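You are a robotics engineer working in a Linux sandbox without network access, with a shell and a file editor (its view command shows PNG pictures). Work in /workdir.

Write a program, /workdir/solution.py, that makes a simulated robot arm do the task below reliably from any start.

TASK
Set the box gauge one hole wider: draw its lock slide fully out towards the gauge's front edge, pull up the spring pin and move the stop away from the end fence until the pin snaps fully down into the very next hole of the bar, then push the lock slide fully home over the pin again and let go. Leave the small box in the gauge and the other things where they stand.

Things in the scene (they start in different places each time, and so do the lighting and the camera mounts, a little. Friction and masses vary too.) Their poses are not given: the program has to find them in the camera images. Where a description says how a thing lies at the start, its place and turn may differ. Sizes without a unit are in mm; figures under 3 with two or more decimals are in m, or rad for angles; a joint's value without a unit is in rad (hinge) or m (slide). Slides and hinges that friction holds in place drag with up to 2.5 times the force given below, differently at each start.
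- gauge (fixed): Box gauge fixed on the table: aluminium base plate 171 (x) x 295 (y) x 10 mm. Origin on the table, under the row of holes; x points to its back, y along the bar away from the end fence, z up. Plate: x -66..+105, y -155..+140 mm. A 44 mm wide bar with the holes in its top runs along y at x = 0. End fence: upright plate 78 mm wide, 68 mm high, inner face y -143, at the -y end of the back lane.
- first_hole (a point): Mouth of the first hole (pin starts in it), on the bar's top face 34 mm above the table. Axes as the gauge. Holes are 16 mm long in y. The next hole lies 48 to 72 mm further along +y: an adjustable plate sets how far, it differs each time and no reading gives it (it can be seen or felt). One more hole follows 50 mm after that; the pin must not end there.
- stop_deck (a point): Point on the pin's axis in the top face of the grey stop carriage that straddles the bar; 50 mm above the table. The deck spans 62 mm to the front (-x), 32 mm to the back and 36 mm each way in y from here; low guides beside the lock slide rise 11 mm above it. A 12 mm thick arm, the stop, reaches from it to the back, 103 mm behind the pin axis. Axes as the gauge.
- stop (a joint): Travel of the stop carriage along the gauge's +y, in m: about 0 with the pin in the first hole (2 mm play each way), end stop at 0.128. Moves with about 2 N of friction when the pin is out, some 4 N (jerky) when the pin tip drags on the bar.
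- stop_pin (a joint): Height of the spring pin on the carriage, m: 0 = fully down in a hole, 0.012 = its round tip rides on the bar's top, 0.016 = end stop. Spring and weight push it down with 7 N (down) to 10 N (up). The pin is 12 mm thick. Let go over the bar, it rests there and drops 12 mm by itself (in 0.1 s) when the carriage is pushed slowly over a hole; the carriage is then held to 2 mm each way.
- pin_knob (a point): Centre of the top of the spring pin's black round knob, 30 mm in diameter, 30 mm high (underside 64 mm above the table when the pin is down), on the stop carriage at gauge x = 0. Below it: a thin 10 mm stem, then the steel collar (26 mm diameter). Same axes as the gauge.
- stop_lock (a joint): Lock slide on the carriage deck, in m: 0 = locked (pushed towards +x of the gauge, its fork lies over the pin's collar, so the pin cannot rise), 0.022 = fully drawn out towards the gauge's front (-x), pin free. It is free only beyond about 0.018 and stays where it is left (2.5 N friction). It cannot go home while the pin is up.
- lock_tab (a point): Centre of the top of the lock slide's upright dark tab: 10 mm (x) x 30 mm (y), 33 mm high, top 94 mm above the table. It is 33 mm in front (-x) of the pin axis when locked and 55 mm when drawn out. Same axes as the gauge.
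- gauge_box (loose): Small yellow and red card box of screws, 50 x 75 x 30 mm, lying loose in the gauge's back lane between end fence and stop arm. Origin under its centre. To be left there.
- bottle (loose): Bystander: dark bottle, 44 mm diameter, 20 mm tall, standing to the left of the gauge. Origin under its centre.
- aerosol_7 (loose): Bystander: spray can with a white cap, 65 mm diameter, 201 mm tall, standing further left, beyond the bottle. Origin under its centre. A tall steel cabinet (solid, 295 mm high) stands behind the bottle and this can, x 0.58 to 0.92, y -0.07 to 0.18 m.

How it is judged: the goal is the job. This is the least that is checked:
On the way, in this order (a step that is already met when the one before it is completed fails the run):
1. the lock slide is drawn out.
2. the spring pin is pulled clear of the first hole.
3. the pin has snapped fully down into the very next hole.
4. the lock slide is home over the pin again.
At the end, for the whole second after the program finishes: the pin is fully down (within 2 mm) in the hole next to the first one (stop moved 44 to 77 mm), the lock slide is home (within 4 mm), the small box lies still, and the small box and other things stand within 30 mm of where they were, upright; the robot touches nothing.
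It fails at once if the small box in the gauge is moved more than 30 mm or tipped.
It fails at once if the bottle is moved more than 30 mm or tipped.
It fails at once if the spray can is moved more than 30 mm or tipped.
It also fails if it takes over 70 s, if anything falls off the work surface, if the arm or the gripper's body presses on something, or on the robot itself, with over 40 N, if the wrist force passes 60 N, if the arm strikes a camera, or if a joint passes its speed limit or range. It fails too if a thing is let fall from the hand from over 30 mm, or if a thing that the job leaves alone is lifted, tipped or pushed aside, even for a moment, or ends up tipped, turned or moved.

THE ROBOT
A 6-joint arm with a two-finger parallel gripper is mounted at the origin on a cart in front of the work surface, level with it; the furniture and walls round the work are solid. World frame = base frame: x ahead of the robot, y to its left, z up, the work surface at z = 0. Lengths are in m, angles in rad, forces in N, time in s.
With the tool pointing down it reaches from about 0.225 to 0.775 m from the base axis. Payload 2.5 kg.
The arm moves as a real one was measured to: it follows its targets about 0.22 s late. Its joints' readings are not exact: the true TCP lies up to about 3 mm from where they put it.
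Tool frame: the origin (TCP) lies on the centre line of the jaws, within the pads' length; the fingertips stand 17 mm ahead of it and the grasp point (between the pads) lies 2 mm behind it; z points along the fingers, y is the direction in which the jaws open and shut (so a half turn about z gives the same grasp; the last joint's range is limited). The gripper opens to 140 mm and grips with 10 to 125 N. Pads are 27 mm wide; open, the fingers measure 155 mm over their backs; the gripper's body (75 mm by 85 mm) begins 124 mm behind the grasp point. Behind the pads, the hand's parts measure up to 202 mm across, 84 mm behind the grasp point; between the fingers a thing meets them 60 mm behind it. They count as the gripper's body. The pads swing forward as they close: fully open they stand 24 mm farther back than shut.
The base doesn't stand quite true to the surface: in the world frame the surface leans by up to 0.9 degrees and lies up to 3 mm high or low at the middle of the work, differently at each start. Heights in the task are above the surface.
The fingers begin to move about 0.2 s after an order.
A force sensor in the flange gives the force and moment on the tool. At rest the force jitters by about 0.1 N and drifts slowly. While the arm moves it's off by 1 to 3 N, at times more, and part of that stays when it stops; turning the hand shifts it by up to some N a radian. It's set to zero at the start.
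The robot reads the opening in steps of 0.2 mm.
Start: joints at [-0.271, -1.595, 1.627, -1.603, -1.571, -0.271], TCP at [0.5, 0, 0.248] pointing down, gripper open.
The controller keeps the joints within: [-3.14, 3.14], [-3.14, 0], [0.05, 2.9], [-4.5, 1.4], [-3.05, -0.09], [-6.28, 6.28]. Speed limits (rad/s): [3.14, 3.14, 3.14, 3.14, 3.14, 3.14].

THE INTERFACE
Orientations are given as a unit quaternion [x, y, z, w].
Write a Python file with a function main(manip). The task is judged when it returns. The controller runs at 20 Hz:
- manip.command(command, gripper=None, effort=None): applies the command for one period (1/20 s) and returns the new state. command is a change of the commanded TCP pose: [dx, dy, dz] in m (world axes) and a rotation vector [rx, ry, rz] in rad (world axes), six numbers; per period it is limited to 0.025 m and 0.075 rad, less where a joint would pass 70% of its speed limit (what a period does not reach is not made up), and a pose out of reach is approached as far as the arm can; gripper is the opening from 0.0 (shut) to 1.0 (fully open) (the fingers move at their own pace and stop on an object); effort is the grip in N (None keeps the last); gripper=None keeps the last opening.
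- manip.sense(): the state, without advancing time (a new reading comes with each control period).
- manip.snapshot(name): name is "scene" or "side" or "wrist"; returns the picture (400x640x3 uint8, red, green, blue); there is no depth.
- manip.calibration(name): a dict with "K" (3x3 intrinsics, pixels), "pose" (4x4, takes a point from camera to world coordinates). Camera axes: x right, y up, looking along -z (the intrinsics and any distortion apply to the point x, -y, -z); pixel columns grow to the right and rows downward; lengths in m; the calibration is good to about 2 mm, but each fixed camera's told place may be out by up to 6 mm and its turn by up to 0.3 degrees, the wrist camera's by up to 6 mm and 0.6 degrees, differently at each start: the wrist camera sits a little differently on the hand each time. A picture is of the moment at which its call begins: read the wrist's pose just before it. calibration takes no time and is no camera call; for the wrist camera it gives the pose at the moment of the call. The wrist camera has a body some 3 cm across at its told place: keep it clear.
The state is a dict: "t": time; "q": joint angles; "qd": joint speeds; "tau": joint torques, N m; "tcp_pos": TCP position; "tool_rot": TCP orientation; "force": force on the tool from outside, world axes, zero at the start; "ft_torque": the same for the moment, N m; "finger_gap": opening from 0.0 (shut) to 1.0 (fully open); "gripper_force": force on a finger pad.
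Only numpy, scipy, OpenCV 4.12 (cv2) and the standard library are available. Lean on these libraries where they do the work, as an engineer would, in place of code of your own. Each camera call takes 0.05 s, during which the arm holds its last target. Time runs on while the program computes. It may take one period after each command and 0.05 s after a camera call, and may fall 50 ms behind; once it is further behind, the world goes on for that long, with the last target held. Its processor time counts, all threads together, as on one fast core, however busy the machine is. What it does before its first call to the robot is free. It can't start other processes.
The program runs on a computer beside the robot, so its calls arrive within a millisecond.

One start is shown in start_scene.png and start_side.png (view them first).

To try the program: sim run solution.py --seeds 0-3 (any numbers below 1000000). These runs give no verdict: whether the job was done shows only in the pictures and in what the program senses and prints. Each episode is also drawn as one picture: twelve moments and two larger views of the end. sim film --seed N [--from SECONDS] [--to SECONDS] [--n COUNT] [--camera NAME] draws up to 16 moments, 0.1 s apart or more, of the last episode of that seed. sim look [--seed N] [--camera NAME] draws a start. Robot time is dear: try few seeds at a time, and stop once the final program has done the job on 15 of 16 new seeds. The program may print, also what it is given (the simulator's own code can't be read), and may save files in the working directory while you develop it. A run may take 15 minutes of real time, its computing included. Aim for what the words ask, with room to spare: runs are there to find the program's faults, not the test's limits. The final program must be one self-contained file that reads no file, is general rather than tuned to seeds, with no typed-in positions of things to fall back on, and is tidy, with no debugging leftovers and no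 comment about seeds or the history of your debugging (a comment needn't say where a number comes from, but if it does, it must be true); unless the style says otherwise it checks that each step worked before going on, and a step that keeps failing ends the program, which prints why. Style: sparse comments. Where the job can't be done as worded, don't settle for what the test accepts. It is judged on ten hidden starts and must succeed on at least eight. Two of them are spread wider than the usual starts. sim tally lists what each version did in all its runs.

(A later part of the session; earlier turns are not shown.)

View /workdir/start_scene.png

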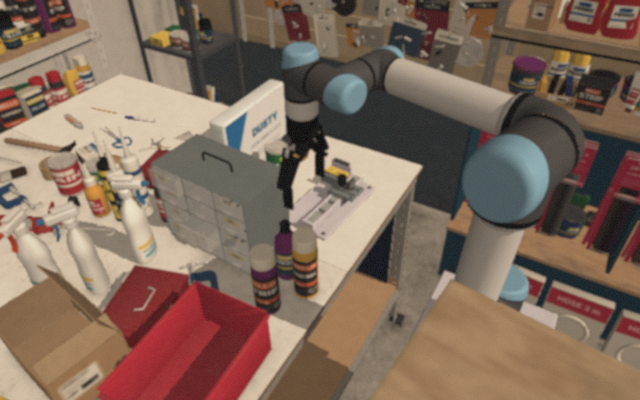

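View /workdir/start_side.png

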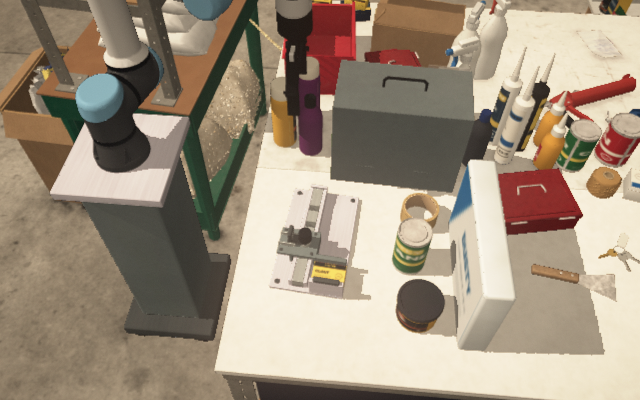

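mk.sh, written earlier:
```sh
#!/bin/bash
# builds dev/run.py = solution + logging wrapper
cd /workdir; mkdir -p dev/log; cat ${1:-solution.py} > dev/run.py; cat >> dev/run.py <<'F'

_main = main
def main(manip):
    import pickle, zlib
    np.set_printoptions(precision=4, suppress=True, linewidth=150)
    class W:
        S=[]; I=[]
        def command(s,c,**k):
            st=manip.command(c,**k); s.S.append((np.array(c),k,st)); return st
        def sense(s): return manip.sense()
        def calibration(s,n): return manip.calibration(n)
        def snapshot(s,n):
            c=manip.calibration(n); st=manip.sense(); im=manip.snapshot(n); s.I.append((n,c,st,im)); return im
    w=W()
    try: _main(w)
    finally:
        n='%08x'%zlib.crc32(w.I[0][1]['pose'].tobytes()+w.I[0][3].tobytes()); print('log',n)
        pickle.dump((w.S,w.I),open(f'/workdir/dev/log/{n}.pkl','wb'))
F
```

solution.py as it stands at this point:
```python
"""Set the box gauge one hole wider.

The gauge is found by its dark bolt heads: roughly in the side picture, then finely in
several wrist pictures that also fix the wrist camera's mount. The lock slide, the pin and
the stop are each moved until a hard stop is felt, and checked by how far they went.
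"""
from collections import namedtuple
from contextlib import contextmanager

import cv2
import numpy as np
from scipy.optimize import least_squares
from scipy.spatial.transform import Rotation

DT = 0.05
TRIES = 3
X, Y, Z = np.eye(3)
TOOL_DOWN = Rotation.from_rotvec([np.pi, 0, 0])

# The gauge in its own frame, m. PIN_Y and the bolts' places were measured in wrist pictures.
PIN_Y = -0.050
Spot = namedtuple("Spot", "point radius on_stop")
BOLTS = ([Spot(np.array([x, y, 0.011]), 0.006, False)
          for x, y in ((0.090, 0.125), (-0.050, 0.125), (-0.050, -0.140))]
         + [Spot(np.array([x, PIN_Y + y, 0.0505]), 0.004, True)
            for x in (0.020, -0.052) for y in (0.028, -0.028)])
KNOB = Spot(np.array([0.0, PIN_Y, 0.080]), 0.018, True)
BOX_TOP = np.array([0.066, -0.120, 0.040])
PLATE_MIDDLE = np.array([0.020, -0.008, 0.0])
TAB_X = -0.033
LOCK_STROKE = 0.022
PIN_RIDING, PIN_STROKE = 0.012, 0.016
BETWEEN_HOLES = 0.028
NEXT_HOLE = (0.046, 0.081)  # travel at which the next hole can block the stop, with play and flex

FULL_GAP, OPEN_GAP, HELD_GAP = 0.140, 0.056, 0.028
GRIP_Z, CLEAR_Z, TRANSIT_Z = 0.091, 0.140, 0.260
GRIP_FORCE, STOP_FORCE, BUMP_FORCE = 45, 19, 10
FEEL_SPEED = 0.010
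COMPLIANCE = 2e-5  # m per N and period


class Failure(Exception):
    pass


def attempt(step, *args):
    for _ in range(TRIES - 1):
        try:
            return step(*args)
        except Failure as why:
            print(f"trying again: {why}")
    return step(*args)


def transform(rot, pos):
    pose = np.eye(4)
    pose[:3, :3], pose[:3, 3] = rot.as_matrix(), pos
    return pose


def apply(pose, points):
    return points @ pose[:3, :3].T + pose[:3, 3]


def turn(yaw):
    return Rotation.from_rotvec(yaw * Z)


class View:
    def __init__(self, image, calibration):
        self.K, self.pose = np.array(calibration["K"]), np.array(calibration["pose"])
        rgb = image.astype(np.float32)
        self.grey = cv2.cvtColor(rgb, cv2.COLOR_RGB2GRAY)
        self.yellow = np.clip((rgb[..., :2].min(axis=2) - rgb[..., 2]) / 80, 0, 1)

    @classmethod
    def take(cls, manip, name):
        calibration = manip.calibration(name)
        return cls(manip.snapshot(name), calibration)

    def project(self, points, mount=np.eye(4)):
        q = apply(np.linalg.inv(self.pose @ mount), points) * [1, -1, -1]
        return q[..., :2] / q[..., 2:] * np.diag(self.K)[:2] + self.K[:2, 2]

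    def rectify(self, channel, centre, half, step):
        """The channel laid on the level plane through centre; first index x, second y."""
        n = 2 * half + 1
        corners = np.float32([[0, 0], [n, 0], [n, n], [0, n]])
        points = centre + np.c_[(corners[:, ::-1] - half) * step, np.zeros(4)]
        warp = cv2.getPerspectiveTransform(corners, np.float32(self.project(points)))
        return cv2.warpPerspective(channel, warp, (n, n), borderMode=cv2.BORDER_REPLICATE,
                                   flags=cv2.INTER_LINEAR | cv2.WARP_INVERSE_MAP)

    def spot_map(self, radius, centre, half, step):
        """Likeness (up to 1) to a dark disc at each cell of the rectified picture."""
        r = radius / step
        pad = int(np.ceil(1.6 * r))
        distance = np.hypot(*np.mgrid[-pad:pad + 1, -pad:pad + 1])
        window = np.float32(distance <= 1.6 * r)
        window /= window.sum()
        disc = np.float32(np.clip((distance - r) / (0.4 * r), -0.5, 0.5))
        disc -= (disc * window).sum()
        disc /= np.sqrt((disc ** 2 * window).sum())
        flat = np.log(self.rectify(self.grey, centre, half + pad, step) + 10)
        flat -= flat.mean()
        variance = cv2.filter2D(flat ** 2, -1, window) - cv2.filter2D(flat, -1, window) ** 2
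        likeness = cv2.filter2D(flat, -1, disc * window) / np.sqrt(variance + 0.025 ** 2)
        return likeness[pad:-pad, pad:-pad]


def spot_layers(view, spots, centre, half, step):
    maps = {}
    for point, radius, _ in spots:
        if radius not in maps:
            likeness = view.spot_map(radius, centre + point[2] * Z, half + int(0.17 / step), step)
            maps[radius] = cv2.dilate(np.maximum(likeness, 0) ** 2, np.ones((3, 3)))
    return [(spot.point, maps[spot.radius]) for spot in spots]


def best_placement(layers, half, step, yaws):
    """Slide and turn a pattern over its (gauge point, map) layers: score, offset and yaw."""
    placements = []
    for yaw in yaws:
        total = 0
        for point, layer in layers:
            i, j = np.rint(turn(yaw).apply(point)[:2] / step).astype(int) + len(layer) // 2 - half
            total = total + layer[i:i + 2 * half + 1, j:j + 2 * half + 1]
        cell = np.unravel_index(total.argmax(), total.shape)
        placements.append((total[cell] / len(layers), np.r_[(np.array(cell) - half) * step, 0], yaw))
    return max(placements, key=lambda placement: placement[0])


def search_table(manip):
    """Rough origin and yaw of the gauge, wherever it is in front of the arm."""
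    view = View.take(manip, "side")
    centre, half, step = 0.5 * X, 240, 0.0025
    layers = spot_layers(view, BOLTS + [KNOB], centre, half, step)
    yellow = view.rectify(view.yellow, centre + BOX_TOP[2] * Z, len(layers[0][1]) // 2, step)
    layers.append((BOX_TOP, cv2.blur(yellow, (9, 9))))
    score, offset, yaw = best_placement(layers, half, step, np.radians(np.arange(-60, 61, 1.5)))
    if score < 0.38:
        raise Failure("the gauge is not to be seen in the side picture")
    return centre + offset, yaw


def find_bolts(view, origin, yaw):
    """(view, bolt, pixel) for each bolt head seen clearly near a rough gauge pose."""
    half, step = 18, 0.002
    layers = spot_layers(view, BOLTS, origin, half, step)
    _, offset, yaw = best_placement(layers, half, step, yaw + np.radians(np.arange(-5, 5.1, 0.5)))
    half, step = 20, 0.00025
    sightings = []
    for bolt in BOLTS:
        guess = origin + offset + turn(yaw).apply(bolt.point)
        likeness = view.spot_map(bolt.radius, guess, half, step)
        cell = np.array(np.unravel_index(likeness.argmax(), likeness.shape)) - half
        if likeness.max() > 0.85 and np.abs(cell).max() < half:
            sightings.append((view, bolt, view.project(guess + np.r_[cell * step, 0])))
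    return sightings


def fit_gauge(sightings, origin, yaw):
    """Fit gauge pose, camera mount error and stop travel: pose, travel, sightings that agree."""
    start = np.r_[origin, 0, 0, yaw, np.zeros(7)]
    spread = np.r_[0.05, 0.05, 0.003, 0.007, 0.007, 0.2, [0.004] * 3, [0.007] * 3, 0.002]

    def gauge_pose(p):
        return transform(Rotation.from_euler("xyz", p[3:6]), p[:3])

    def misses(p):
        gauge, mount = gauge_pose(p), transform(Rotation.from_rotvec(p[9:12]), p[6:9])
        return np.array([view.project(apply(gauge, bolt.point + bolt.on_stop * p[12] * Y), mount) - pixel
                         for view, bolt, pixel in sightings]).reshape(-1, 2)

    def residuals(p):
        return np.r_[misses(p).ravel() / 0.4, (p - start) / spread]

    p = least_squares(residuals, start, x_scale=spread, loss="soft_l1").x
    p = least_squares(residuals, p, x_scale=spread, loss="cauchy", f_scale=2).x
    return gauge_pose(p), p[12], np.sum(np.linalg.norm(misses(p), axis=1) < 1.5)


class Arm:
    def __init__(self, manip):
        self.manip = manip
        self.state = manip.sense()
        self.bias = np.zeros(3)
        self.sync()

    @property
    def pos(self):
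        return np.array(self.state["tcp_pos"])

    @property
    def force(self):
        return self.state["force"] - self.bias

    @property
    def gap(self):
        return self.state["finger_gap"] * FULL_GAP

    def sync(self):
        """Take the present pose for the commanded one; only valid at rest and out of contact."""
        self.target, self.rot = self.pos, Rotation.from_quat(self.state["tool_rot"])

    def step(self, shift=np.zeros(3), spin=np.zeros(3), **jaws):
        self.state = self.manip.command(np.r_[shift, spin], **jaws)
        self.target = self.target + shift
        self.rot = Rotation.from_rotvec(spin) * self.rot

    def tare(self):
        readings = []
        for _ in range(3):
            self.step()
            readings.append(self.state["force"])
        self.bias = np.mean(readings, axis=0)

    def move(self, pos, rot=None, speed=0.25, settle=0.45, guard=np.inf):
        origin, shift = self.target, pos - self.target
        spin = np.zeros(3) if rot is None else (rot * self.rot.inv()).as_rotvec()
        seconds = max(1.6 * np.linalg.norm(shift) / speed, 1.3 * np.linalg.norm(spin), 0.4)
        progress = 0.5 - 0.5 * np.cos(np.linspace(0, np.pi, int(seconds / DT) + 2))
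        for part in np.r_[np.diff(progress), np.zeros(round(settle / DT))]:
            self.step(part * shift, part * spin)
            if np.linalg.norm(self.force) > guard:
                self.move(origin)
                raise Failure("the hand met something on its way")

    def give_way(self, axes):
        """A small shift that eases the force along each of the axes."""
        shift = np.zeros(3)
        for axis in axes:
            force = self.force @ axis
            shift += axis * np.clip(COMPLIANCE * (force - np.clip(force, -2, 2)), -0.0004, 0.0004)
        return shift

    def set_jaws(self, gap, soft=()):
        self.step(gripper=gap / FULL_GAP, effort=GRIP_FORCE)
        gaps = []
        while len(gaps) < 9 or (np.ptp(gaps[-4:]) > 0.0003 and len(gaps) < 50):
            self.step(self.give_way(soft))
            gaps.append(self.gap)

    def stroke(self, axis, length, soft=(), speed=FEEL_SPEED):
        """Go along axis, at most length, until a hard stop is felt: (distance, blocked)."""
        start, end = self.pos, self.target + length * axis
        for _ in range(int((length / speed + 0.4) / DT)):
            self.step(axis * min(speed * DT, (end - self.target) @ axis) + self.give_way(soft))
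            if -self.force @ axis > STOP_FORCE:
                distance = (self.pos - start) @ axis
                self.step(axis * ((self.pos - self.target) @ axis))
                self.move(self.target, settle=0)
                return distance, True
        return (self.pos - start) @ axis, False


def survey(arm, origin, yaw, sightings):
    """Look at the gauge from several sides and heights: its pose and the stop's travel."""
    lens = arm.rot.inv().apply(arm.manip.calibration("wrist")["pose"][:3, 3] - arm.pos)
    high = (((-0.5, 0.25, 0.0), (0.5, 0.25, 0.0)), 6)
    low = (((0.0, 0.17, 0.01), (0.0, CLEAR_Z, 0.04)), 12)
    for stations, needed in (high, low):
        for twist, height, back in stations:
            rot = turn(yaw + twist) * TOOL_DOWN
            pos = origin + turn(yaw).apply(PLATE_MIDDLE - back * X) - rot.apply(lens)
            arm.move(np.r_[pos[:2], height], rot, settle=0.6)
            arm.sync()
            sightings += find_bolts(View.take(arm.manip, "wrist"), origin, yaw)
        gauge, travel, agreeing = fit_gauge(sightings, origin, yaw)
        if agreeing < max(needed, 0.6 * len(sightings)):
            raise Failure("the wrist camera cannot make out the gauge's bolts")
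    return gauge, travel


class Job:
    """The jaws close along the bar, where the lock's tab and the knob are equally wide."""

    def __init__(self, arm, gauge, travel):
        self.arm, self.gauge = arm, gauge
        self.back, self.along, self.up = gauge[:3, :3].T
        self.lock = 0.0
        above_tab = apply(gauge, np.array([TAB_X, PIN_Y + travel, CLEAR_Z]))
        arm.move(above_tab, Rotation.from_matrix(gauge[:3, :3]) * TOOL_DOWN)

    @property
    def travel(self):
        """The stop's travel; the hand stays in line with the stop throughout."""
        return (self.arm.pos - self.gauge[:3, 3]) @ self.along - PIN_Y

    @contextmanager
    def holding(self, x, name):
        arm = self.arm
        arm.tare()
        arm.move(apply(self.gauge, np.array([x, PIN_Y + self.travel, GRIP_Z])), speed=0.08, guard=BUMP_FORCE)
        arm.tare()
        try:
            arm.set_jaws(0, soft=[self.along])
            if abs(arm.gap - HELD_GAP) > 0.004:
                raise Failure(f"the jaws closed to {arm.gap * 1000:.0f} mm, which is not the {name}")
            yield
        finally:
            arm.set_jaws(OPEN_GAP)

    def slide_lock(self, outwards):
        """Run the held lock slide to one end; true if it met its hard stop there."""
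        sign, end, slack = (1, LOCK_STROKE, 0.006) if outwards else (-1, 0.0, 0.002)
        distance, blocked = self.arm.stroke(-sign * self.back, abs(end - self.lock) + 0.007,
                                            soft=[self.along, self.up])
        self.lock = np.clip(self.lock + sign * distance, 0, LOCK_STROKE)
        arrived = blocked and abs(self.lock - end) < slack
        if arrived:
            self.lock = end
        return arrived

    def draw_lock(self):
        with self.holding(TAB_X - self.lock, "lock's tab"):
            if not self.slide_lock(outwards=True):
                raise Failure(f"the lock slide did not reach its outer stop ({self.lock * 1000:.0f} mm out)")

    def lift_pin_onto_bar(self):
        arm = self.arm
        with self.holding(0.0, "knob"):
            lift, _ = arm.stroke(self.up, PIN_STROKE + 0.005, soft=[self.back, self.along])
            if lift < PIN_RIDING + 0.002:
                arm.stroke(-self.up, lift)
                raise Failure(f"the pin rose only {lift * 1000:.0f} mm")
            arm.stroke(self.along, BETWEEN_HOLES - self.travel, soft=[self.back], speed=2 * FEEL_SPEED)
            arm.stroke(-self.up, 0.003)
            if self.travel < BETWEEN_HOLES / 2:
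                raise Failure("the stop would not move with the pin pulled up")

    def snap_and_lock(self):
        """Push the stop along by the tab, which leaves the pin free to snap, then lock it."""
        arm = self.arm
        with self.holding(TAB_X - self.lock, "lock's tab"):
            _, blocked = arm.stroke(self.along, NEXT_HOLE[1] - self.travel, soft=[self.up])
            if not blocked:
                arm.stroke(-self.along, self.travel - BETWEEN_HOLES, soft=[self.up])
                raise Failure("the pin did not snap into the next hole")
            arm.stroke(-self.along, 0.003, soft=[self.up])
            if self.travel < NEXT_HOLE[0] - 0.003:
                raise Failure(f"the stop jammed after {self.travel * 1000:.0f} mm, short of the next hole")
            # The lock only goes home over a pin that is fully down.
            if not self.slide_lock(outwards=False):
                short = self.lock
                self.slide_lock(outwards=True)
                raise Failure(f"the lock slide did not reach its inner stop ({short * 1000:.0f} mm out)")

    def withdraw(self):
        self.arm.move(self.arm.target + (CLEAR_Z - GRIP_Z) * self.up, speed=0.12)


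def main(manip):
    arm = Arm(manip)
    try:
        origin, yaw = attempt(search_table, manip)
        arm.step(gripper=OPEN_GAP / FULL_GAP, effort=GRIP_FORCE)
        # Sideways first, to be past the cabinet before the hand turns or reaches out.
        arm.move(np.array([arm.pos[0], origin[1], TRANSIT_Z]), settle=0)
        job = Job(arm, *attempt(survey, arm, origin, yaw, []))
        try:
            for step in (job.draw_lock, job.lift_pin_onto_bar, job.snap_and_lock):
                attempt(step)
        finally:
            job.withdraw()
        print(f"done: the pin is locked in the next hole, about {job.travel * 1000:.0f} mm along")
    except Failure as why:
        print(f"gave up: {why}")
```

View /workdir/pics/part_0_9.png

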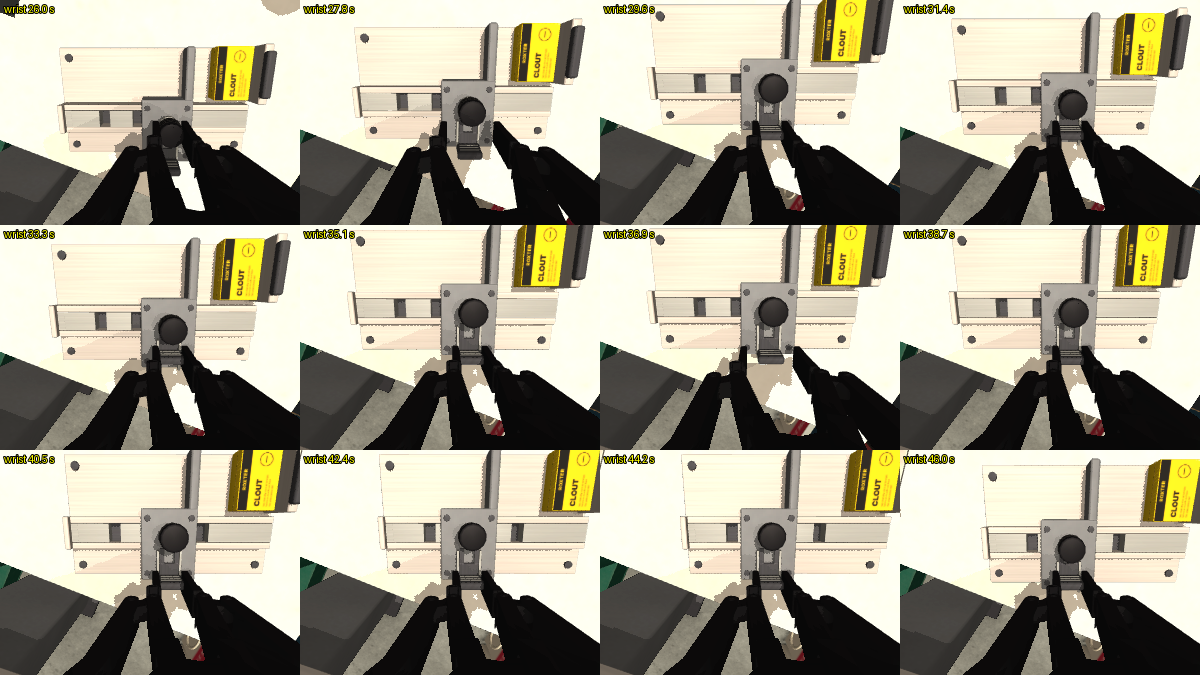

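```bash
cd /workdir; python3 - <<'E'
s=open('solution.py').read()
a=s.index("    def snap_and_lock"); b=s.index("    def withdraw")
s=s[:a]+'''    def push_into_next_hole(self):
        """Push the stop along by the held tab, which leaves the pin free to snap down."""
        arm = self.arm
        _, blocked = arm.stroke(self.along, FARTHEST_HOLE - self.travel, soft=[self.up])
        if not blocked:
            arm.stroke(-self.along, self.travel - BETWEEN_HOLES, soft=[self.up])
            raise Failure("the pin did not snap into the next hole")
        _, held = arm.stroke(-self.along, 0.012, soft=[self.up])
        if not held or self.travel < BETWEEN_HOLES:
            raise Failure(f"the stop jammed near {self.travel * 1000:.0f} mm with the pin not in the next hole")
        arm.stroke(self.along, 0.004, soft=[self.up])

    def snap_and_lock(self):
        with self.holding(TAB_X - self.lock, "lock's tab"):
            self.push_into_next_hole()
            if not self.slide_lock(outwards=False):
                short = self.lock
                self.slide_lock(outwards=True)
                raise Failure(f"the lock slide did not reach its inner stop ({short * 1000:.0f} mm out)")

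'''+s[b:]
o="NEXT_HOLE = (0.046, 0.081)  # travel at which the next hole can block the stop, with play and flex"
assert o in s
s=s.replace(o,"FARTHEST_HOLE = 0.083  # the next hole has blocked the stop by here, play and flex included")
open('solution.py','w').write(s)
t=s.replace("""                attempt(step)
        finally""","""                attempt(step)
            with job.holding(0.0,'knob'):
                print('PULL TEST',arm.stroke(job.up,0.008)); arm.stroke(-job.up,0.002)
        finally""")
open('dev/fault.py','w').write(t)
E
dev/mk.sh dev/fault.py; sim run dev/run.py --seeds 3,8
```

```text
seed 3: ran (42.37 s, 0.27 s of it while the program computed)
  peaks (forces smoothed over 0.04 s; joint_speed as a share of its limit): {'wrist_N': 25.72, 'joint_speed': 0.37}
  printed:
      fit [ 0.5288 -0.3781 -0.0002] [ 0.11 -0.5  12.39] -1.2 11 11
      fit [ 0.5289 -0.3781 -0.0002] [ 0.02 -0.79 12.35] -1.2 23 23
      grasp 27.6 [-1.1  0.8  2.8] [ 0.  -0.1  0.2]
      t14.5 [-1  0  0] 29.0 -> 21.2 True
      grasp 27.1 [-0.6  1.3  3.2] [ 0.1 -0.   0.3]
      t19.9 [0 0 1] 21.0 -> 16.5 True
      t21.7 [0 1 0] 28.9 -> 28.0 False
      t22.3 [ 0  0 -1] 3.0 -> 2.8 False
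      grasp 27.6 [-1.2  1.4  3.9] [-0.  -0.   0.3]
      t29.6 [0 1 0] 55.6 -> 34.5 True
      t31.2 [ 0 -1  0] 12.0 -> 6.0 True
      t32.0 [0 1 0] 4.0 -> 2.7 False
      t35.3 [1 0 0] 29.0 -> 23.4 True
      grasp 27.1 [-0.6  0.1  3.7] [ 0.1 -0.2  0.4]
      t38.8 [0 0 1] 8.0 -> 2.1 True
    PULL TEST (np.float64(0.002066853722253339), True)
      t39.4 [ 0  0 -1] 2.0 -> 1.2 False
    done: the pin is locked in the next hole, about 59 mm along
    log fa0976e6
seed 8: ran (41.71 s, 0.36 s of it while the program computed)
  peaks (forces smoothed over 0.04 s; joint_speed as a share of its limit): {'wrist_N': 28.23, 'joint_speed': 0.39}
  printed:
      fit [ 0.5065 -0.2724  0.0007] [-0.1   0.17  2.63] 0.4 13 13
      fit [ 0.5064 -0.2725  0.0007] [-0.09  0.2   2.74] 0.5 26 26
      grasp 27.7 [-0.7 -0.6  3.7] [ 0.  -0.2  0.3]
      t14.1 [-1  0  0] 29.0 -> 21.7 True
      grasp 27.3 [-1.2 -0.2  3.7] [ 0.1 -0.2  0.3]
      t19.5 [0 0 1] 21.0 -> 16.5 True
      t21.2 [0 1 0] 27.6 -> 26.8 False
      t21.9 [ 0  0 -1] 3.0 -> 2.8 False
      grasp 27.7 [-1.5 -0.9  4.1] [ 0.  -0.3  0.3]
      t29.0 [0 1 0] 55.6 -> 33.5 True
      t30.7 [ 0 -1  0] 12.0 -> 6.2 True
      t31.5 [0 1 0] 4.0 -> 2.3 False
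      t34.7 [1 0 0] 29.0 -> 23.1 True
      grasp 27.3 [-1.1 -0.6  5. ] [ 0.1 -0.3  0.3]
      t38.1 [0 0 1] 8.0 -> 2.0 True
    PULL TEST (np.float64(0.0020178574525167897), True)
      t38.7 [ 0  0 -1] 2.0 -> 1.4 False
    done: the pin is locked in the next hole, about 57 mm along
    log a9fdb32d
seed 3 drawn, picture: /workdir/pics/film_23_3.png
seed 8 drawn, picture: /workdir/pics/film_23_8.png
2 run
```

```bash
cd /workdir; python3 - <<'E'
s=open('solution.py').read()
def rep(a,b):
    global s
    assert s.count(a)==1,a; s=s.replace(a,b)
rep("""                self.step(axis * ((self.pos - self.target) @ axis))
                self.move(self.target, settle=0)
""","""                # The command leads the arm: take that lead back so the force eases off.
                self.step(axis * ((self.pos - self.target) @ axis))
                for _ in range(9):
                    self.step()
""")
rep("def survey(arm, origin, yaw, sightings):","def survey(arm, origin, yaw, swings):")
rep("    high = (((-0.5, 0.25, 0.0), (0.5, 0.25, 0.0)), 6)\n","    swing, sightings = next(swings), []\n    high = (((-swing, 0.25, 0.0), (swing, 0.25, 0.0)), 6)\n")
rep("attempt(survey, arm, origin, yaw, [])","attempt(survey, arm, origin, yaw, iter(SWINGS))")
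rep("FEEL_SPEED = 0.010\n","SWINGS = (0.5, 0.35, 0.6)  # the hand's turn to each side for the high pictures, one for each try\nFEEL_SPEED = 0.010\n")
open('solution.py','w').write(s)
E
sim run solution.py --seeds 100-107
```

```text
seed 100: ran (38.96 s, 0.21 s of it while the program computed)
  peaks (forces smoothed over 0.04 s; joint_speed as a share of its limit): {'wrist_N': 29.12, 'joint_speed': 0.41}
  printed:
    done: the pin is locked in the next hole, about 63 mm along
seed 101: ran (38.88 s, 0.18 s of it while the program computed)
  peaks (forces smoothed over 0.04 s; joint_speed as a share of its limit): {'wrist_N': 27.07, 'joint_speed': 0.37}
  printed:
    done: the pin is locked in the next hole, about 71 mm along
seed 102: ran (39.23 s, 0.28 s of it while the program computed)
  peaks (forces smoothed over 0.04 s; joint_speed as a share of its limit): {'wrist_N': 29.09, 'joint_speed': 0.4}
  printed:
    done: the pin is locked in the next hole, about 59 mm along
seed 103: ran (38.11 s, 0.26 s of it while the program computed)
  peaks (forces smoothed over 0.04 s; joint_speed as a share of its limit): {'wrist_N': 24.48, 'joint_speed': 0.39}
  printed:
    done: the pin is locked in the next hole, about 51 mm along
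seed 104: ran (38.11 s, 0.21 s of it while the program computed)
  peaks (forces smoothed over 0.04 s; joint_speed as a share of its limit): {'wrist_N': 26.23, 'joint_speed': 0.39}
  printed:
    done: the pin is locked in the next hole, about 66 mm along
seed 105: ran (37.65 s, 0.25 s of it while the program computed)
  peaks (forces smoothed over 0.04 s; joint_speed as a share of its limit): {'wrist_N': 26.97, 'joint_speed': 0.4}
  printed:
    done: the pin is locked in the next hole, about 54 mm along
seed 106: ran (38.86 s, 0.36 s of it while the program computed)
  peaks (forces smoothed over 0.04 s; joint_speed as a share of its limit): {'wrist_N': 27.76, 'joint_speed': 0.39}
  printed:
    done: the pin is locked in the next hole, about 71 mm along
seed 107: ran (37.46 s, 0.31 s of it while the program computed)
  peaks (forces smoothed over 0.04 s; joint_speed as a share of its limit): {'wrist_N': 26.68, 'joint_speed': 0.38}
  printed:
    done: the pin is locked in the next hole, about 51 mm along
seed 100 drawn, picture: /workdir/pics/film_31_100.png
seed 101 drawn, picture: /workdir/pics/film_31_101.png
seed 102 drawn, picture: /workdir/pics/film_31_102.png
seed 103 drawn, picture: /workdir/pics/film_31_103.png
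seed 104 drawn, picture: /workdir/pics/film_31_104.png
seed 105 drawn, picture: /workdir/pics/film_31_105.png
seed 106 drawn, picture: /workdir/pics/film_31_106.png
seed 107 drawn, picture: /workdir/pics/film_31_107.png
8 run
```

```bash
cd /workdir; cat > dev/ends.py <<'E'
import cv2,numpy as np,glob,sys
I=[cv2.resize(cv2.imread(glob.glob(f'/workdir/pics/film_*_{s}.png')[0])[675:],None,fx=.75,fy=.75,interpolation=cv2.INTER_AREA) for s in range(int(sys.argv[1]),int(sys.argv[1])+8)]
cv2.imwrite('/workdir/dev/m.png',np.vstack([np.hstack(I[i:i+2]) for i in range(0,8,2)]))
E
python3 dev/ends.py 100
```

View /workdir/dev/m.png

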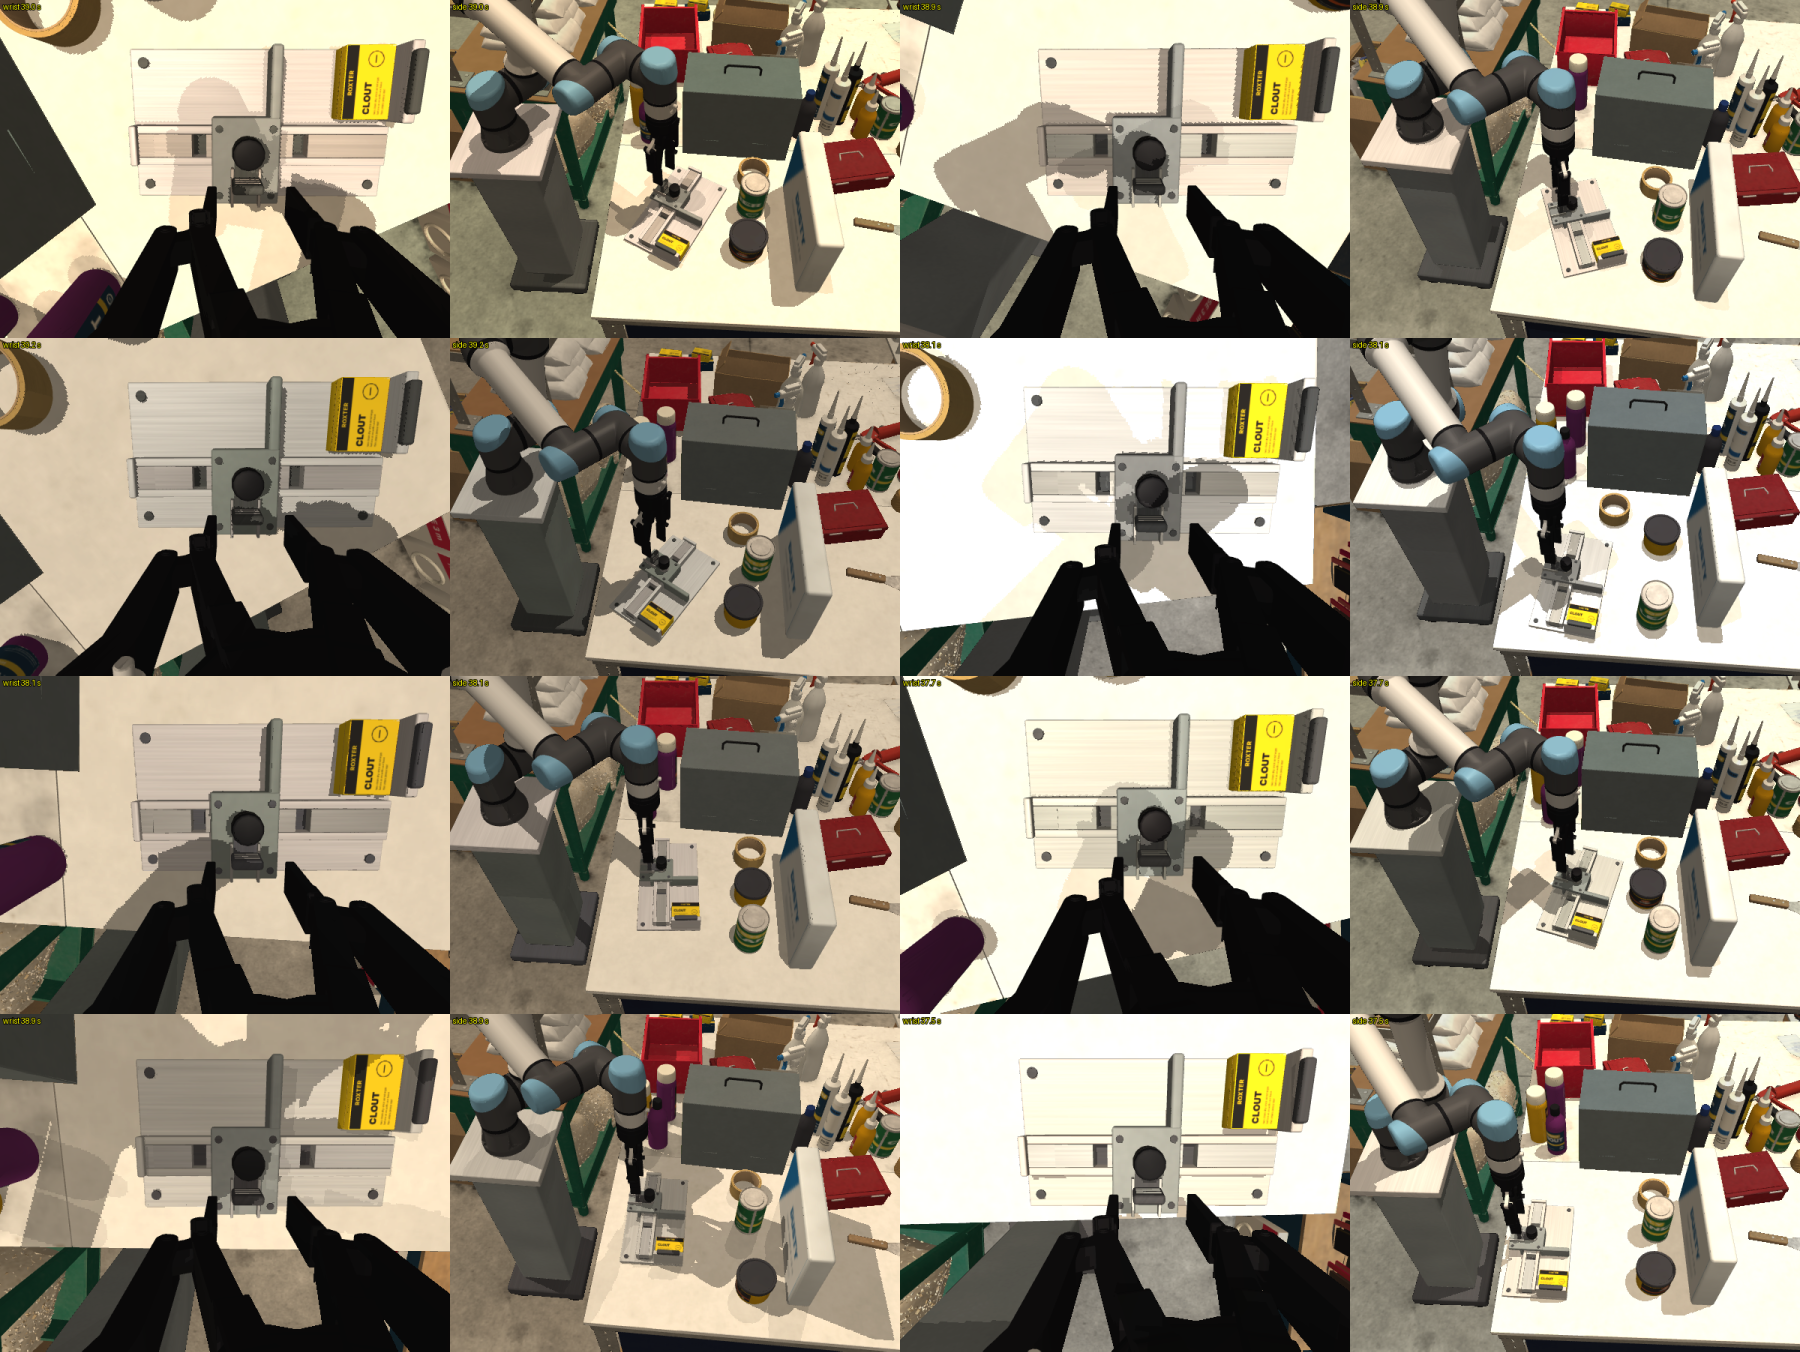

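```bash
cd /workdir; sim run solution.py --seeds 108-115 | grep -v drawn; python3 dev/ends.py 108; sim tally; sed -n 1,45p solution.py; sed -n '/^class Arm/,$p' solution.py
```

View /workdir/dev/m.png

```text
seed 108: ran (37.38 s, 0.28 s of it while the program computed)
  peaks (forces smoothed over 0.04 s; joint_speed as a share of its limit): {'wrist_N': 25.9, 'joint_speed': 0.38}
  printed:
    done: the pin is locked in the next hole, about 50 mm along
seed 109: ran (37.37 s, 0.32 s of it while the program computed)
  peaks (forces smoothed over 0.04 s; joint_speed as a share of its limit): {'wrist_N': 26.77, 'joint_speed': 0.38}
  printed:
    done: the pin is locked in the next hole, about 53 mm along
seed 110: ran (39.2 s, 0.3 s of it while the program computed)
  peaks (forces smoothed over 0.04 s; joint_speed as a share of its limit): {'wrist_N': 26.24, 'joint_speed': 0.38}
  printed:
    done: the pin is locked in the next hole, about 70 mm along
seed 111: ran (36.97 s, 0.27 s of it while the program computed)
  peaks (forces smoothed over 0.04 s; joint_speed as a share of its limit): {'wrist_N': 25.94, 'joint_speed': 0.39}
  printed:
    done: the pin is locked in the next hole, about 51 mm along
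seed 112: ran (38.95 s, 0.2 s of it while the program computed)
  peaks (forces smoothed over 0.04 s; joint_speed as a share of its limit): {'wrist_N': 28.61, 'joint_speed': 0.41}
  printed:
    done: the pin is locked in the next hole, about 60 mm along
seed 113: ran (40.03 s, 0.28 s of it while the program computed)
  peaks (forces smoothed over 0.04 s; joint_speed as a share of its limit): {'wrist_N': 25.22, 'joint_speed': 0.38}
  printed:
    done: the pin is locked in the next hole, about 72 mm along
seed 114: ran (38.67 s, 0.27 s of it while the program computed)
  peaks (forces smoothed over 0.04 s; joint_speed as a share of its limit): {'wrist_N': 26.59, 'joint_speed': 0.37}
  printed:
    done: the pin is locked in the next hole, about 65 mm along
seed 115: ran (36.56 s, 0.26 s of it while the program computed)
  peaks (forces smoothed over 0.04 s; joint_speed as a share of its limit): {'wrist_N': 27.27, 'joint_speed': 0.39}
  printed:
    done: the pin is locked in the next hole, about 51 mm along
8 run
version 1, dev/p0.py: 1 runs, on seeds 0; peak wrist force 0 N, highest fall 0 mm, largest shift of a thing to be left alone 0 mm
version 2, dev/p1.py: 1 runs, on seeds 0; peak wrist force 1 N, highest fall 0 mm, largest shift of a thing to be left alone 0 mm
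version 3, dev/p2.py: 1 runs, on seeds 0; peak wrist force 1 N, highest fall 0 mm, largest shift of a thing to be left alone 0 mm
version 4, dev/p3.py: 12 runs, on seeds 0-11; peak wrist force 0 N, highest fall 0 mm, largest shift of a thing to be left alone 0 mm
version 5, dev/run.py: 1 runs, on seeds 0; peak wrist force 25 N, highest fall 0 mm, largest shift of a thing to be left alone 0 mm
version 6, dev/run.py: 4 runs, on seeds 2,5,10-11; peak wrist force 26 N, highest fall 0 mm, largest shift of a thing to be left alone 0 mm
version 7, dev/run.py: 1 runs, on seeds 9; peak wrist force 26 N, highest fall 0 mm, largest shift of a thing to be left alone 0 mm
version 8, dev/run.py: 2 runs, on seeds 3,8; peak wrist force 28 N, highest fall 0 mm, largest shift of a thing to be left alone 0 mm
version 9, solution.py as it stands: 16 runs, on seeds 100-115; peak wrist force 29 N, highest fall 0 mm, largest shift of a thing to be left alone 0 mm
"""Set the box gauge one hole wider.

The gauge is found by its dark bolt heads: roughly in the side picture, then finely in
several wrist pictures that also fix the wrist camera's mount. The lock slide, the pin and
the stop are each moved until a hard stop is felt, and checked by how far they went.
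"""
from collections import namedtuple
from contextlib import contextmanager

import cv2
import numpy as np
from scipy.optimize import least_squares
from scipy.spatial.transform import Rotation

DT = 0.05
TRIES = 3
X, Y, Z = np.eye(3)
TOOL_DOWN = Rotation.from_rotvec([np.pi, 0, 0])

# The gauge in its own frame, m. PIN_Y and the bolts' places were measured in wrist pictures.
PIN_Y = -0.050
Spot = namedtuple("Spot", "point radius on_stop")
BOLTS = ([Spot(np.array([x, y, 0.011]), 0.006, False)
          for x, y in ((0.090, 0.125), (-0.050, 0.125), (-0.050, -0.140))]
         + [Spot(np.array([x, PIN_Y + y, 0.0505]), 0.004, True)
            for x in (0.020, -0.052) for y in (0.028, -0.028)])
KNOB = Spot(np.array([0.0, PIN_Y, 0.080]), 0.018, True)
BOX_TOP = np.array([0.066, -0.120, 0.040])
PLATE_MIDDLE = np.array([0.020, -0.008, 0.0])
TAB_X = -0.033
LOCK_STROKE = 0.022
PIN_RIDING, PIN_STROKE = 0.012, 0.016
BETWEEN_HOLES = 0.028
FARTHEST_HOLE = 0.083  # the next hole has blocked the stop by here, play and flex included

FULL_GAP, OPEN_GAP, HELD_GAP = 0.140, 0.056, 0.028
GRIP_Z, CLEAR_Z, TRANSIT_Z = 0.091, 0.140, 0.260
GRIP_FORCE, STOP_FORCE, BUMP_FORCE = 45, 19, 10
SWINGS = (0.5, 0.35, 0.6)  # the hand's turn to each side for the high pictures, one for each try
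FEEL_SPEED = 0.010
COMPLIANCE = 2e-5  # m per N and period


class Failure(Exception):
    pass
class Arm:
    def __init__(self, manip):
        self.manip = manip
        self.state = manip.sense()
        self.bias = np.zeros(3)
        self.sync()

    @property
    def pos(self):
        return np.array(self.state["tcp_pos"])

    @property
    def force(self):
        return self.state["force"] - self.bias

    @property
    def gap(self):
        return self.state["finger_gap"] * FULL_GAP

    def sync(self):
        """Take the present pose for the commanded one; only valid at rest and out of contact."""
        self.target, self.rot = self.pos, Rotation.from_quat(self.state["tool_rot"])

    def step(self, shift=np.zeros(3), spin=np.zeros(3), **jaws):
        self.state = self.manip.command(np.r_[shift, spin], **jaws)
        self.target = self.target + shift
        self.rot = Rotation.from_rotvec(spin) * self.rot

    def tare(self):
        readings = []
        for _ in range(3):
            self.step()
            readings.append(self.state["force"])
        self.bias = np.mean(readings, axis=0)

    def move(self, pos, rot=None, speed=0.25, settle=0.45, guard=np.inf):
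        origin, shift = self.target, pos - self.target
        spin = np.zeros(3) if rot is None else (rot * self.rot.inv()).as_rotvec()
        seconds = max(1.6 * np.linalg.norm(shift) / speed, 1.3 * np.linalg.norm(spin), 0.4)
        progress = 0.5 - 0.5 * np.cos(np.linspace(0, np.pi, int(seconds / DT) + 2))
        for part in np.r_[np.diff(progress), np.zeros(round(settle / DT))]:
            self.step(part * shift, part * spin)
            if np.linalg.norm(self.force) > guard:
                self.move(origin)
                raise Failure("the hand met something on its way")

    def give_way(self, axes):
        """A small shift that eases the force along each of the axes."""
        shift = np.zeros(3)
        for axis in axes:
            force = self.force @ axis
            shift += axis * np.clip(COMPLIANCE * (force - np.clip(force, -2, 2)), -0.0004, 0.0004)
        return shift

    def set_jaws(self, gap, soft=()):
        self.step(gripper=gap / FULL_GAP, effort=GRIP_FORCE)
        gaps = []
        while len(gaps) < 9 or (np.ptp(gaps[-4:]) > 0.0003 and len(gaps) < 50):
            self.step(self.give_way(soft))
            gaps.append(self.gap)

    def stroke(self, axis, length, soft=(), speed=FEEL_SPEED):
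        """Go along axis, at most length, until a hard stop is felt: (distance, blocked)."""
        start, end = self.pos, self.target + length * axis
        for _ in range(int((length / speed + 0.4) / DT)):
            self.step(axis * min(speed * DT, (end - self.target) @ axis) + self.give_way(soft))
            if -self.force @ axis > STOP_FORCE:
                distance = (self.pos - start) @ axis
                # The command leads the arm: take that lead back so the force eases off.
                self.step(axis * ((self.pos - self.target) @ axis))
                for _ in range(9):
                    self.step()
                return distance, True
        return (self.pos - start) @ axis, False


def survey(arm, origin, yaw, swings):
    """Look at the gauge from several sides and heights: its pose and the stop's travel."""
    lens = arm.rot.inv().apply(arm.manip.calibration("wrist")["pose"][:3, 3] - arm.pos)
    swing, sightings = next(swings), []
    high = (((-swing, 0.25, 0.0), (swing, 0.25, 0.0)), 6)
    low = (((0.0, 0.17, 0.01), (0.0, CLEAR_Z, 0.04)), 12)
    for stations, needed in (high, low):
        for twist, height, back in stations:
            rot = turn(yaw + twist) * TOOL_DOWN
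            pos = origin + turn(yaw).apply(PLATE_MIDDLE - back * X) - rot.apply(lens)
            arm.move(np.r_[pos[:2], height], rot, settle=0.6)
            arm.sync()
            sightings += find_bolts(View.take(arm.manip, "wrist"), origin, yaw)
        gauge, travel, agreeing = fit_gauge(sightings, origin, yaw)
        if agreeing < max(needed, 0.6 * len(sightings)):
            raise Failure("the wrist camera cannot make out the gauge's bolts")
    return gauge, travel


class Job:
    """The jaws close along the bar, where the lock's tab and the knob are equally wide."""

    def __init__(self, arm, gauge, travel):
        self.arm, self.gauge = arm, gauge
        self.back, self.along, self.up = gauge[:3, :3].T
        self.lock = 0.0
        above_tab = apply(gauge, np.array([TAB_X, PIN_Y + travel, CLEAR_Z]))
        arm.move(above_tab, Rotation.from_matrix(gauge[:3, :3]) * TOOL_DOWN)

    @property
    def travel(self):
        """The stop's travel; the hand stays in line with the stop throughout."""
        return (self.arm.pos - self.gauge[:3, 3]) @ self.along - PIN_Y

    @contextmanager
    def holding(self, x, name):
        arm = self.arm
        arm.tare()
        arm.move(apply(self.gauge, np.array([x, PIN_Y + self.travel, GRIP_Z])), speed=0.08, guard=BUMP_FORCE)
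        arm.tare()
        try:
            arm.set_jaws(0, soft=[self.along])
            if abs(arm.gap - HELD_GAP) > 0.004:
                raise Failure(f"the jaws closed to {arm.gap * 1000:.0f} mm, which is not the {name}")
            yield
        finally:
            arm.set_jaws(OPEN_GAP)

    def slide_lock(self, outwards):
        """Run the held lock slide to one end; true if it met its hard stop there."""
        sign, end, slack = (1, LOCK_STROKE, 0.006) if outwards else (-1, 0.0, 0.002)
        distance, blocked = self.arm.stroke(-sign * self.back, abs(end - self.lock) + 0.007,
                                            soft=[self.along, self.up])
        self.lock = np.clip(self.lock + sign * distance, 0, LOCK_STROKE)
        arrived = blocked and abs(self.lock - end) < slack
        if arrived:
            self.lock = end
        return arrived

    def draw_lock(self):
        with self.holding(TAB_X - self.lock, "lock's tab"):
            if not self.slide_lock(outwards=True):
                raise Failure(f"the lock slide did not reach its outer stop ({self.lock * 1000:.0f} mm out)")

    def lift_pin_onto_bar(self):
        arm = self.arm
        with self.holding(0.0, "knob"):
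            lift, _ = arm.stroke(self.up, PIN_STROKE + 0.005, soft=[self.back, self.along])
            if lift < PIN_RIDING + 0.002:
                arm.stroke(-self.up, lift)
                raise Failure(f"the pin rose only {lift * 1000:.0f} mm")
            arm.stroke(self.along, BETWEEN_HOLES - self.travel, soft=[self.back], speed=2 * FEEL_SPEED)
            arm.stroke(-self.up, 0.003)
            if self.travel < BETWEEN_HOLES / 2:
                raise Failure("the stop would not move with the pin pulled up")

    def push_into_next_hole(self):
        """Push the stop along by the held tab, which leaves the pin free to snap down."""
        arm = self.arm
        _, blocked = arm.stroke(self.along, FARTHEST_HOLE - self.travel, soft=[self.up])
        if not blocked:
            arm.stroke(-self.along, self.travel - BETWEEN_HOLES, soft=[self.up])
            raise Failure("the pin did not snap into the next hole")
        _, held = arm.stroke(-self.along, 0.012, soft=[self.up])
        if not held or self.travel < BETWEEN_HOLES:
            raise Failure(f"the stop jammed near {self.travel * 1000:.0f} mm with the pin not in the next hole")
        arm.stroke(self.along, 0.004, soft=[self.up])

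    def snap_and_lock(self):
        with self.holding(TAB_X - self.lock, "lock's tab"):
            self.push_into_next_hole()
            if not self.slide_lock(outwards=False):
                short = self.lock
                self.slide_lock(outwards=True)
                raise Failure(f"the lock slide did not reach its inner stop ({short * 1000:.0f} mm out)")

    def withdraw(self):
        self.arm.move(self.arm.target + (CLEAR_Z - GRIP_Z) * self.up, speed=0.12)


def main(manip):
    arm = Arm(manip)
    try:
        origin, yaw = attempt(search_table, manip)
        arm.step(gripper=OPEN_GAP / FULL_GAP, effort=GRIP_FORCE)
        # Sideways first, to be past the cabinet before the hand turns or reaches out.
        arm.move(np.array([arm.pos[0], origin[1], TRANSIT_Z]), settle=0)
        job = Job(arm, *attempt(survey, arm, origin, yaw, iter(SWINGS)))
        try:
            for step in (job.draw_lock, job.lift_pin_onto_bar, job.snap_and_lock):
                attempt(step)
        finally:
            job.withdraw()
        print(f"done: the pin is locked in the next hole, about {job.travel * 1000:.0f} mm along")
    except Failure as why:
        print(f"gave up: {why}")
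```

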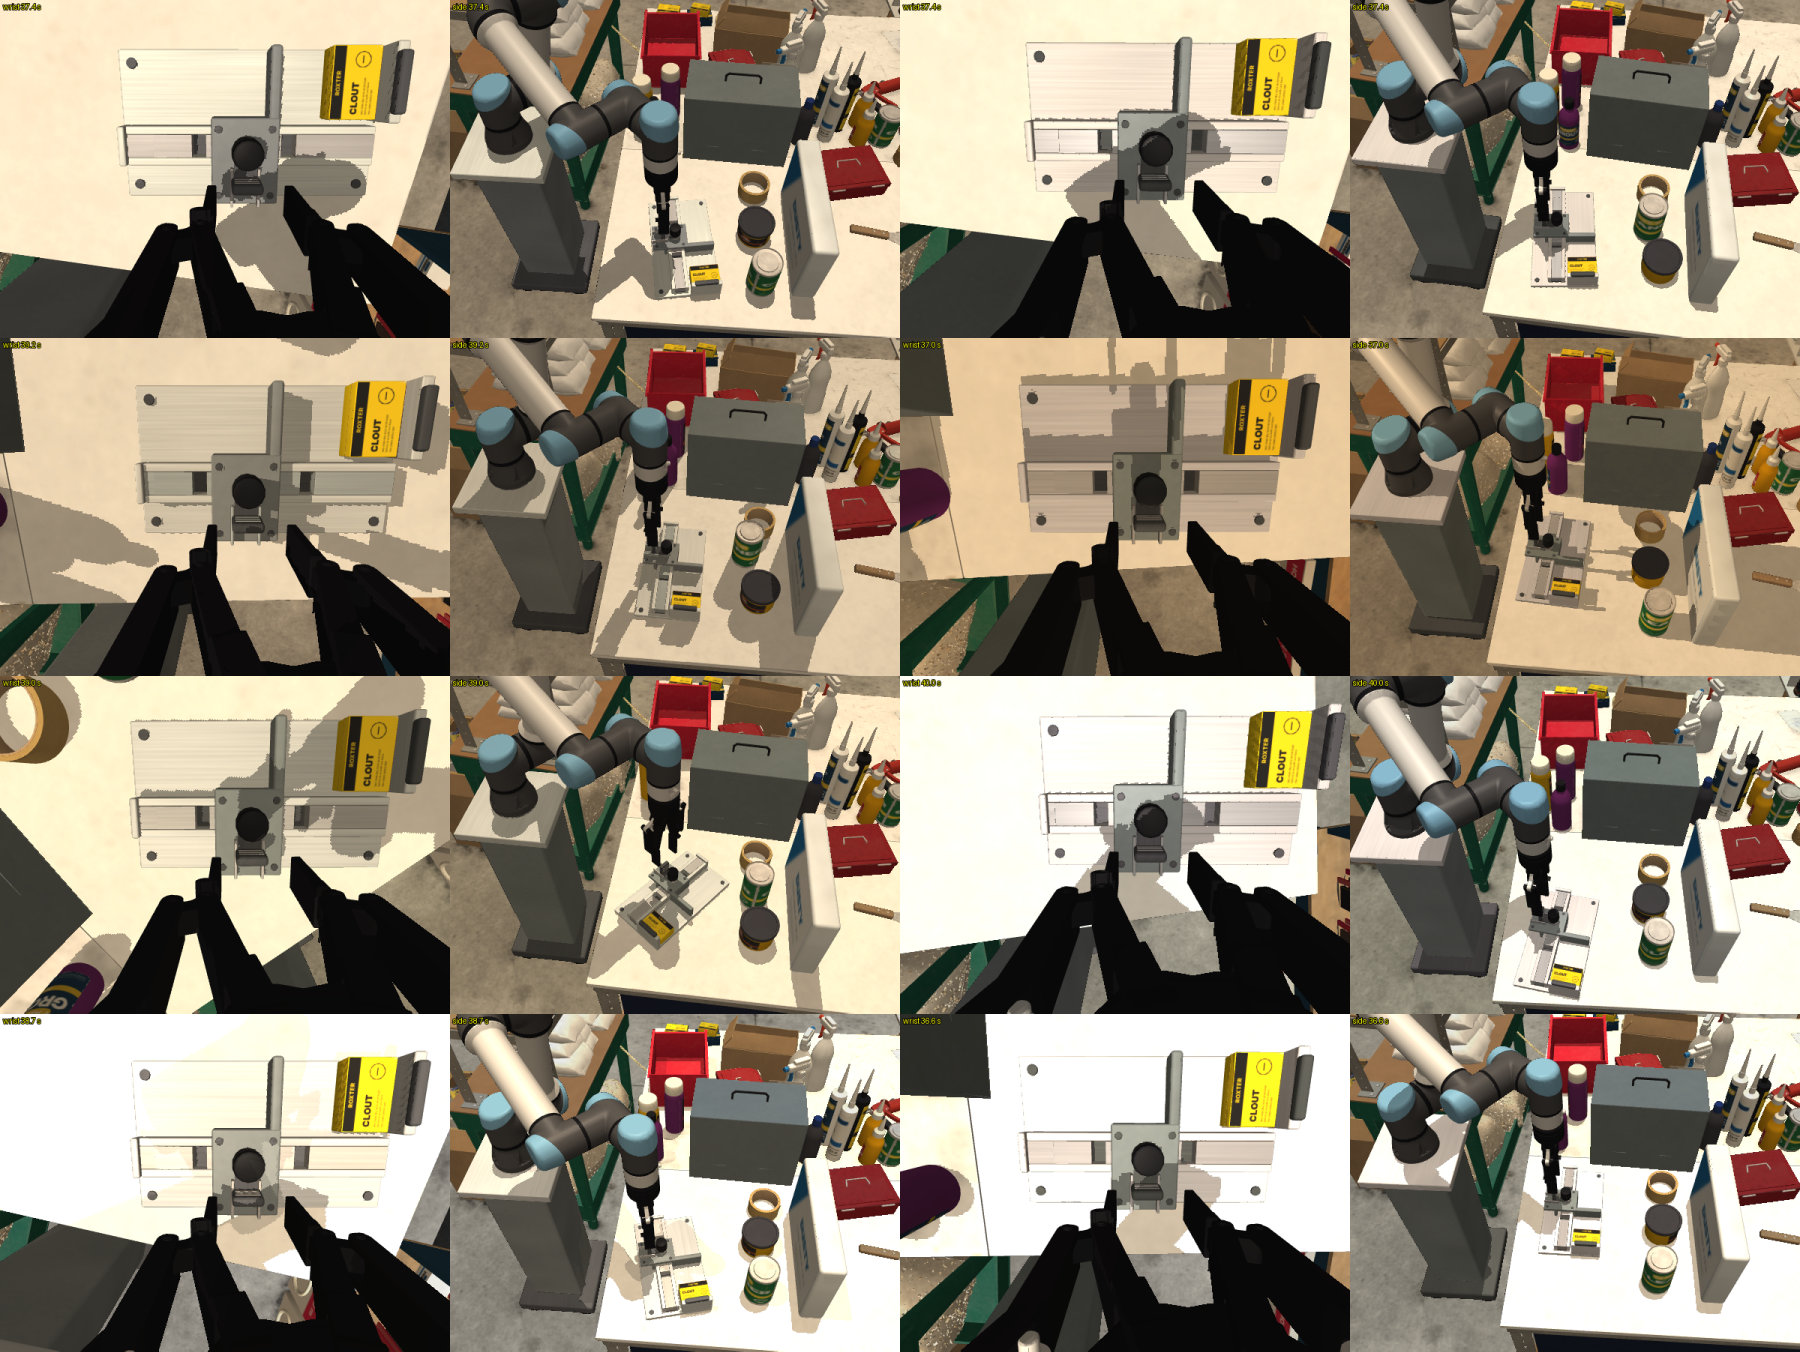

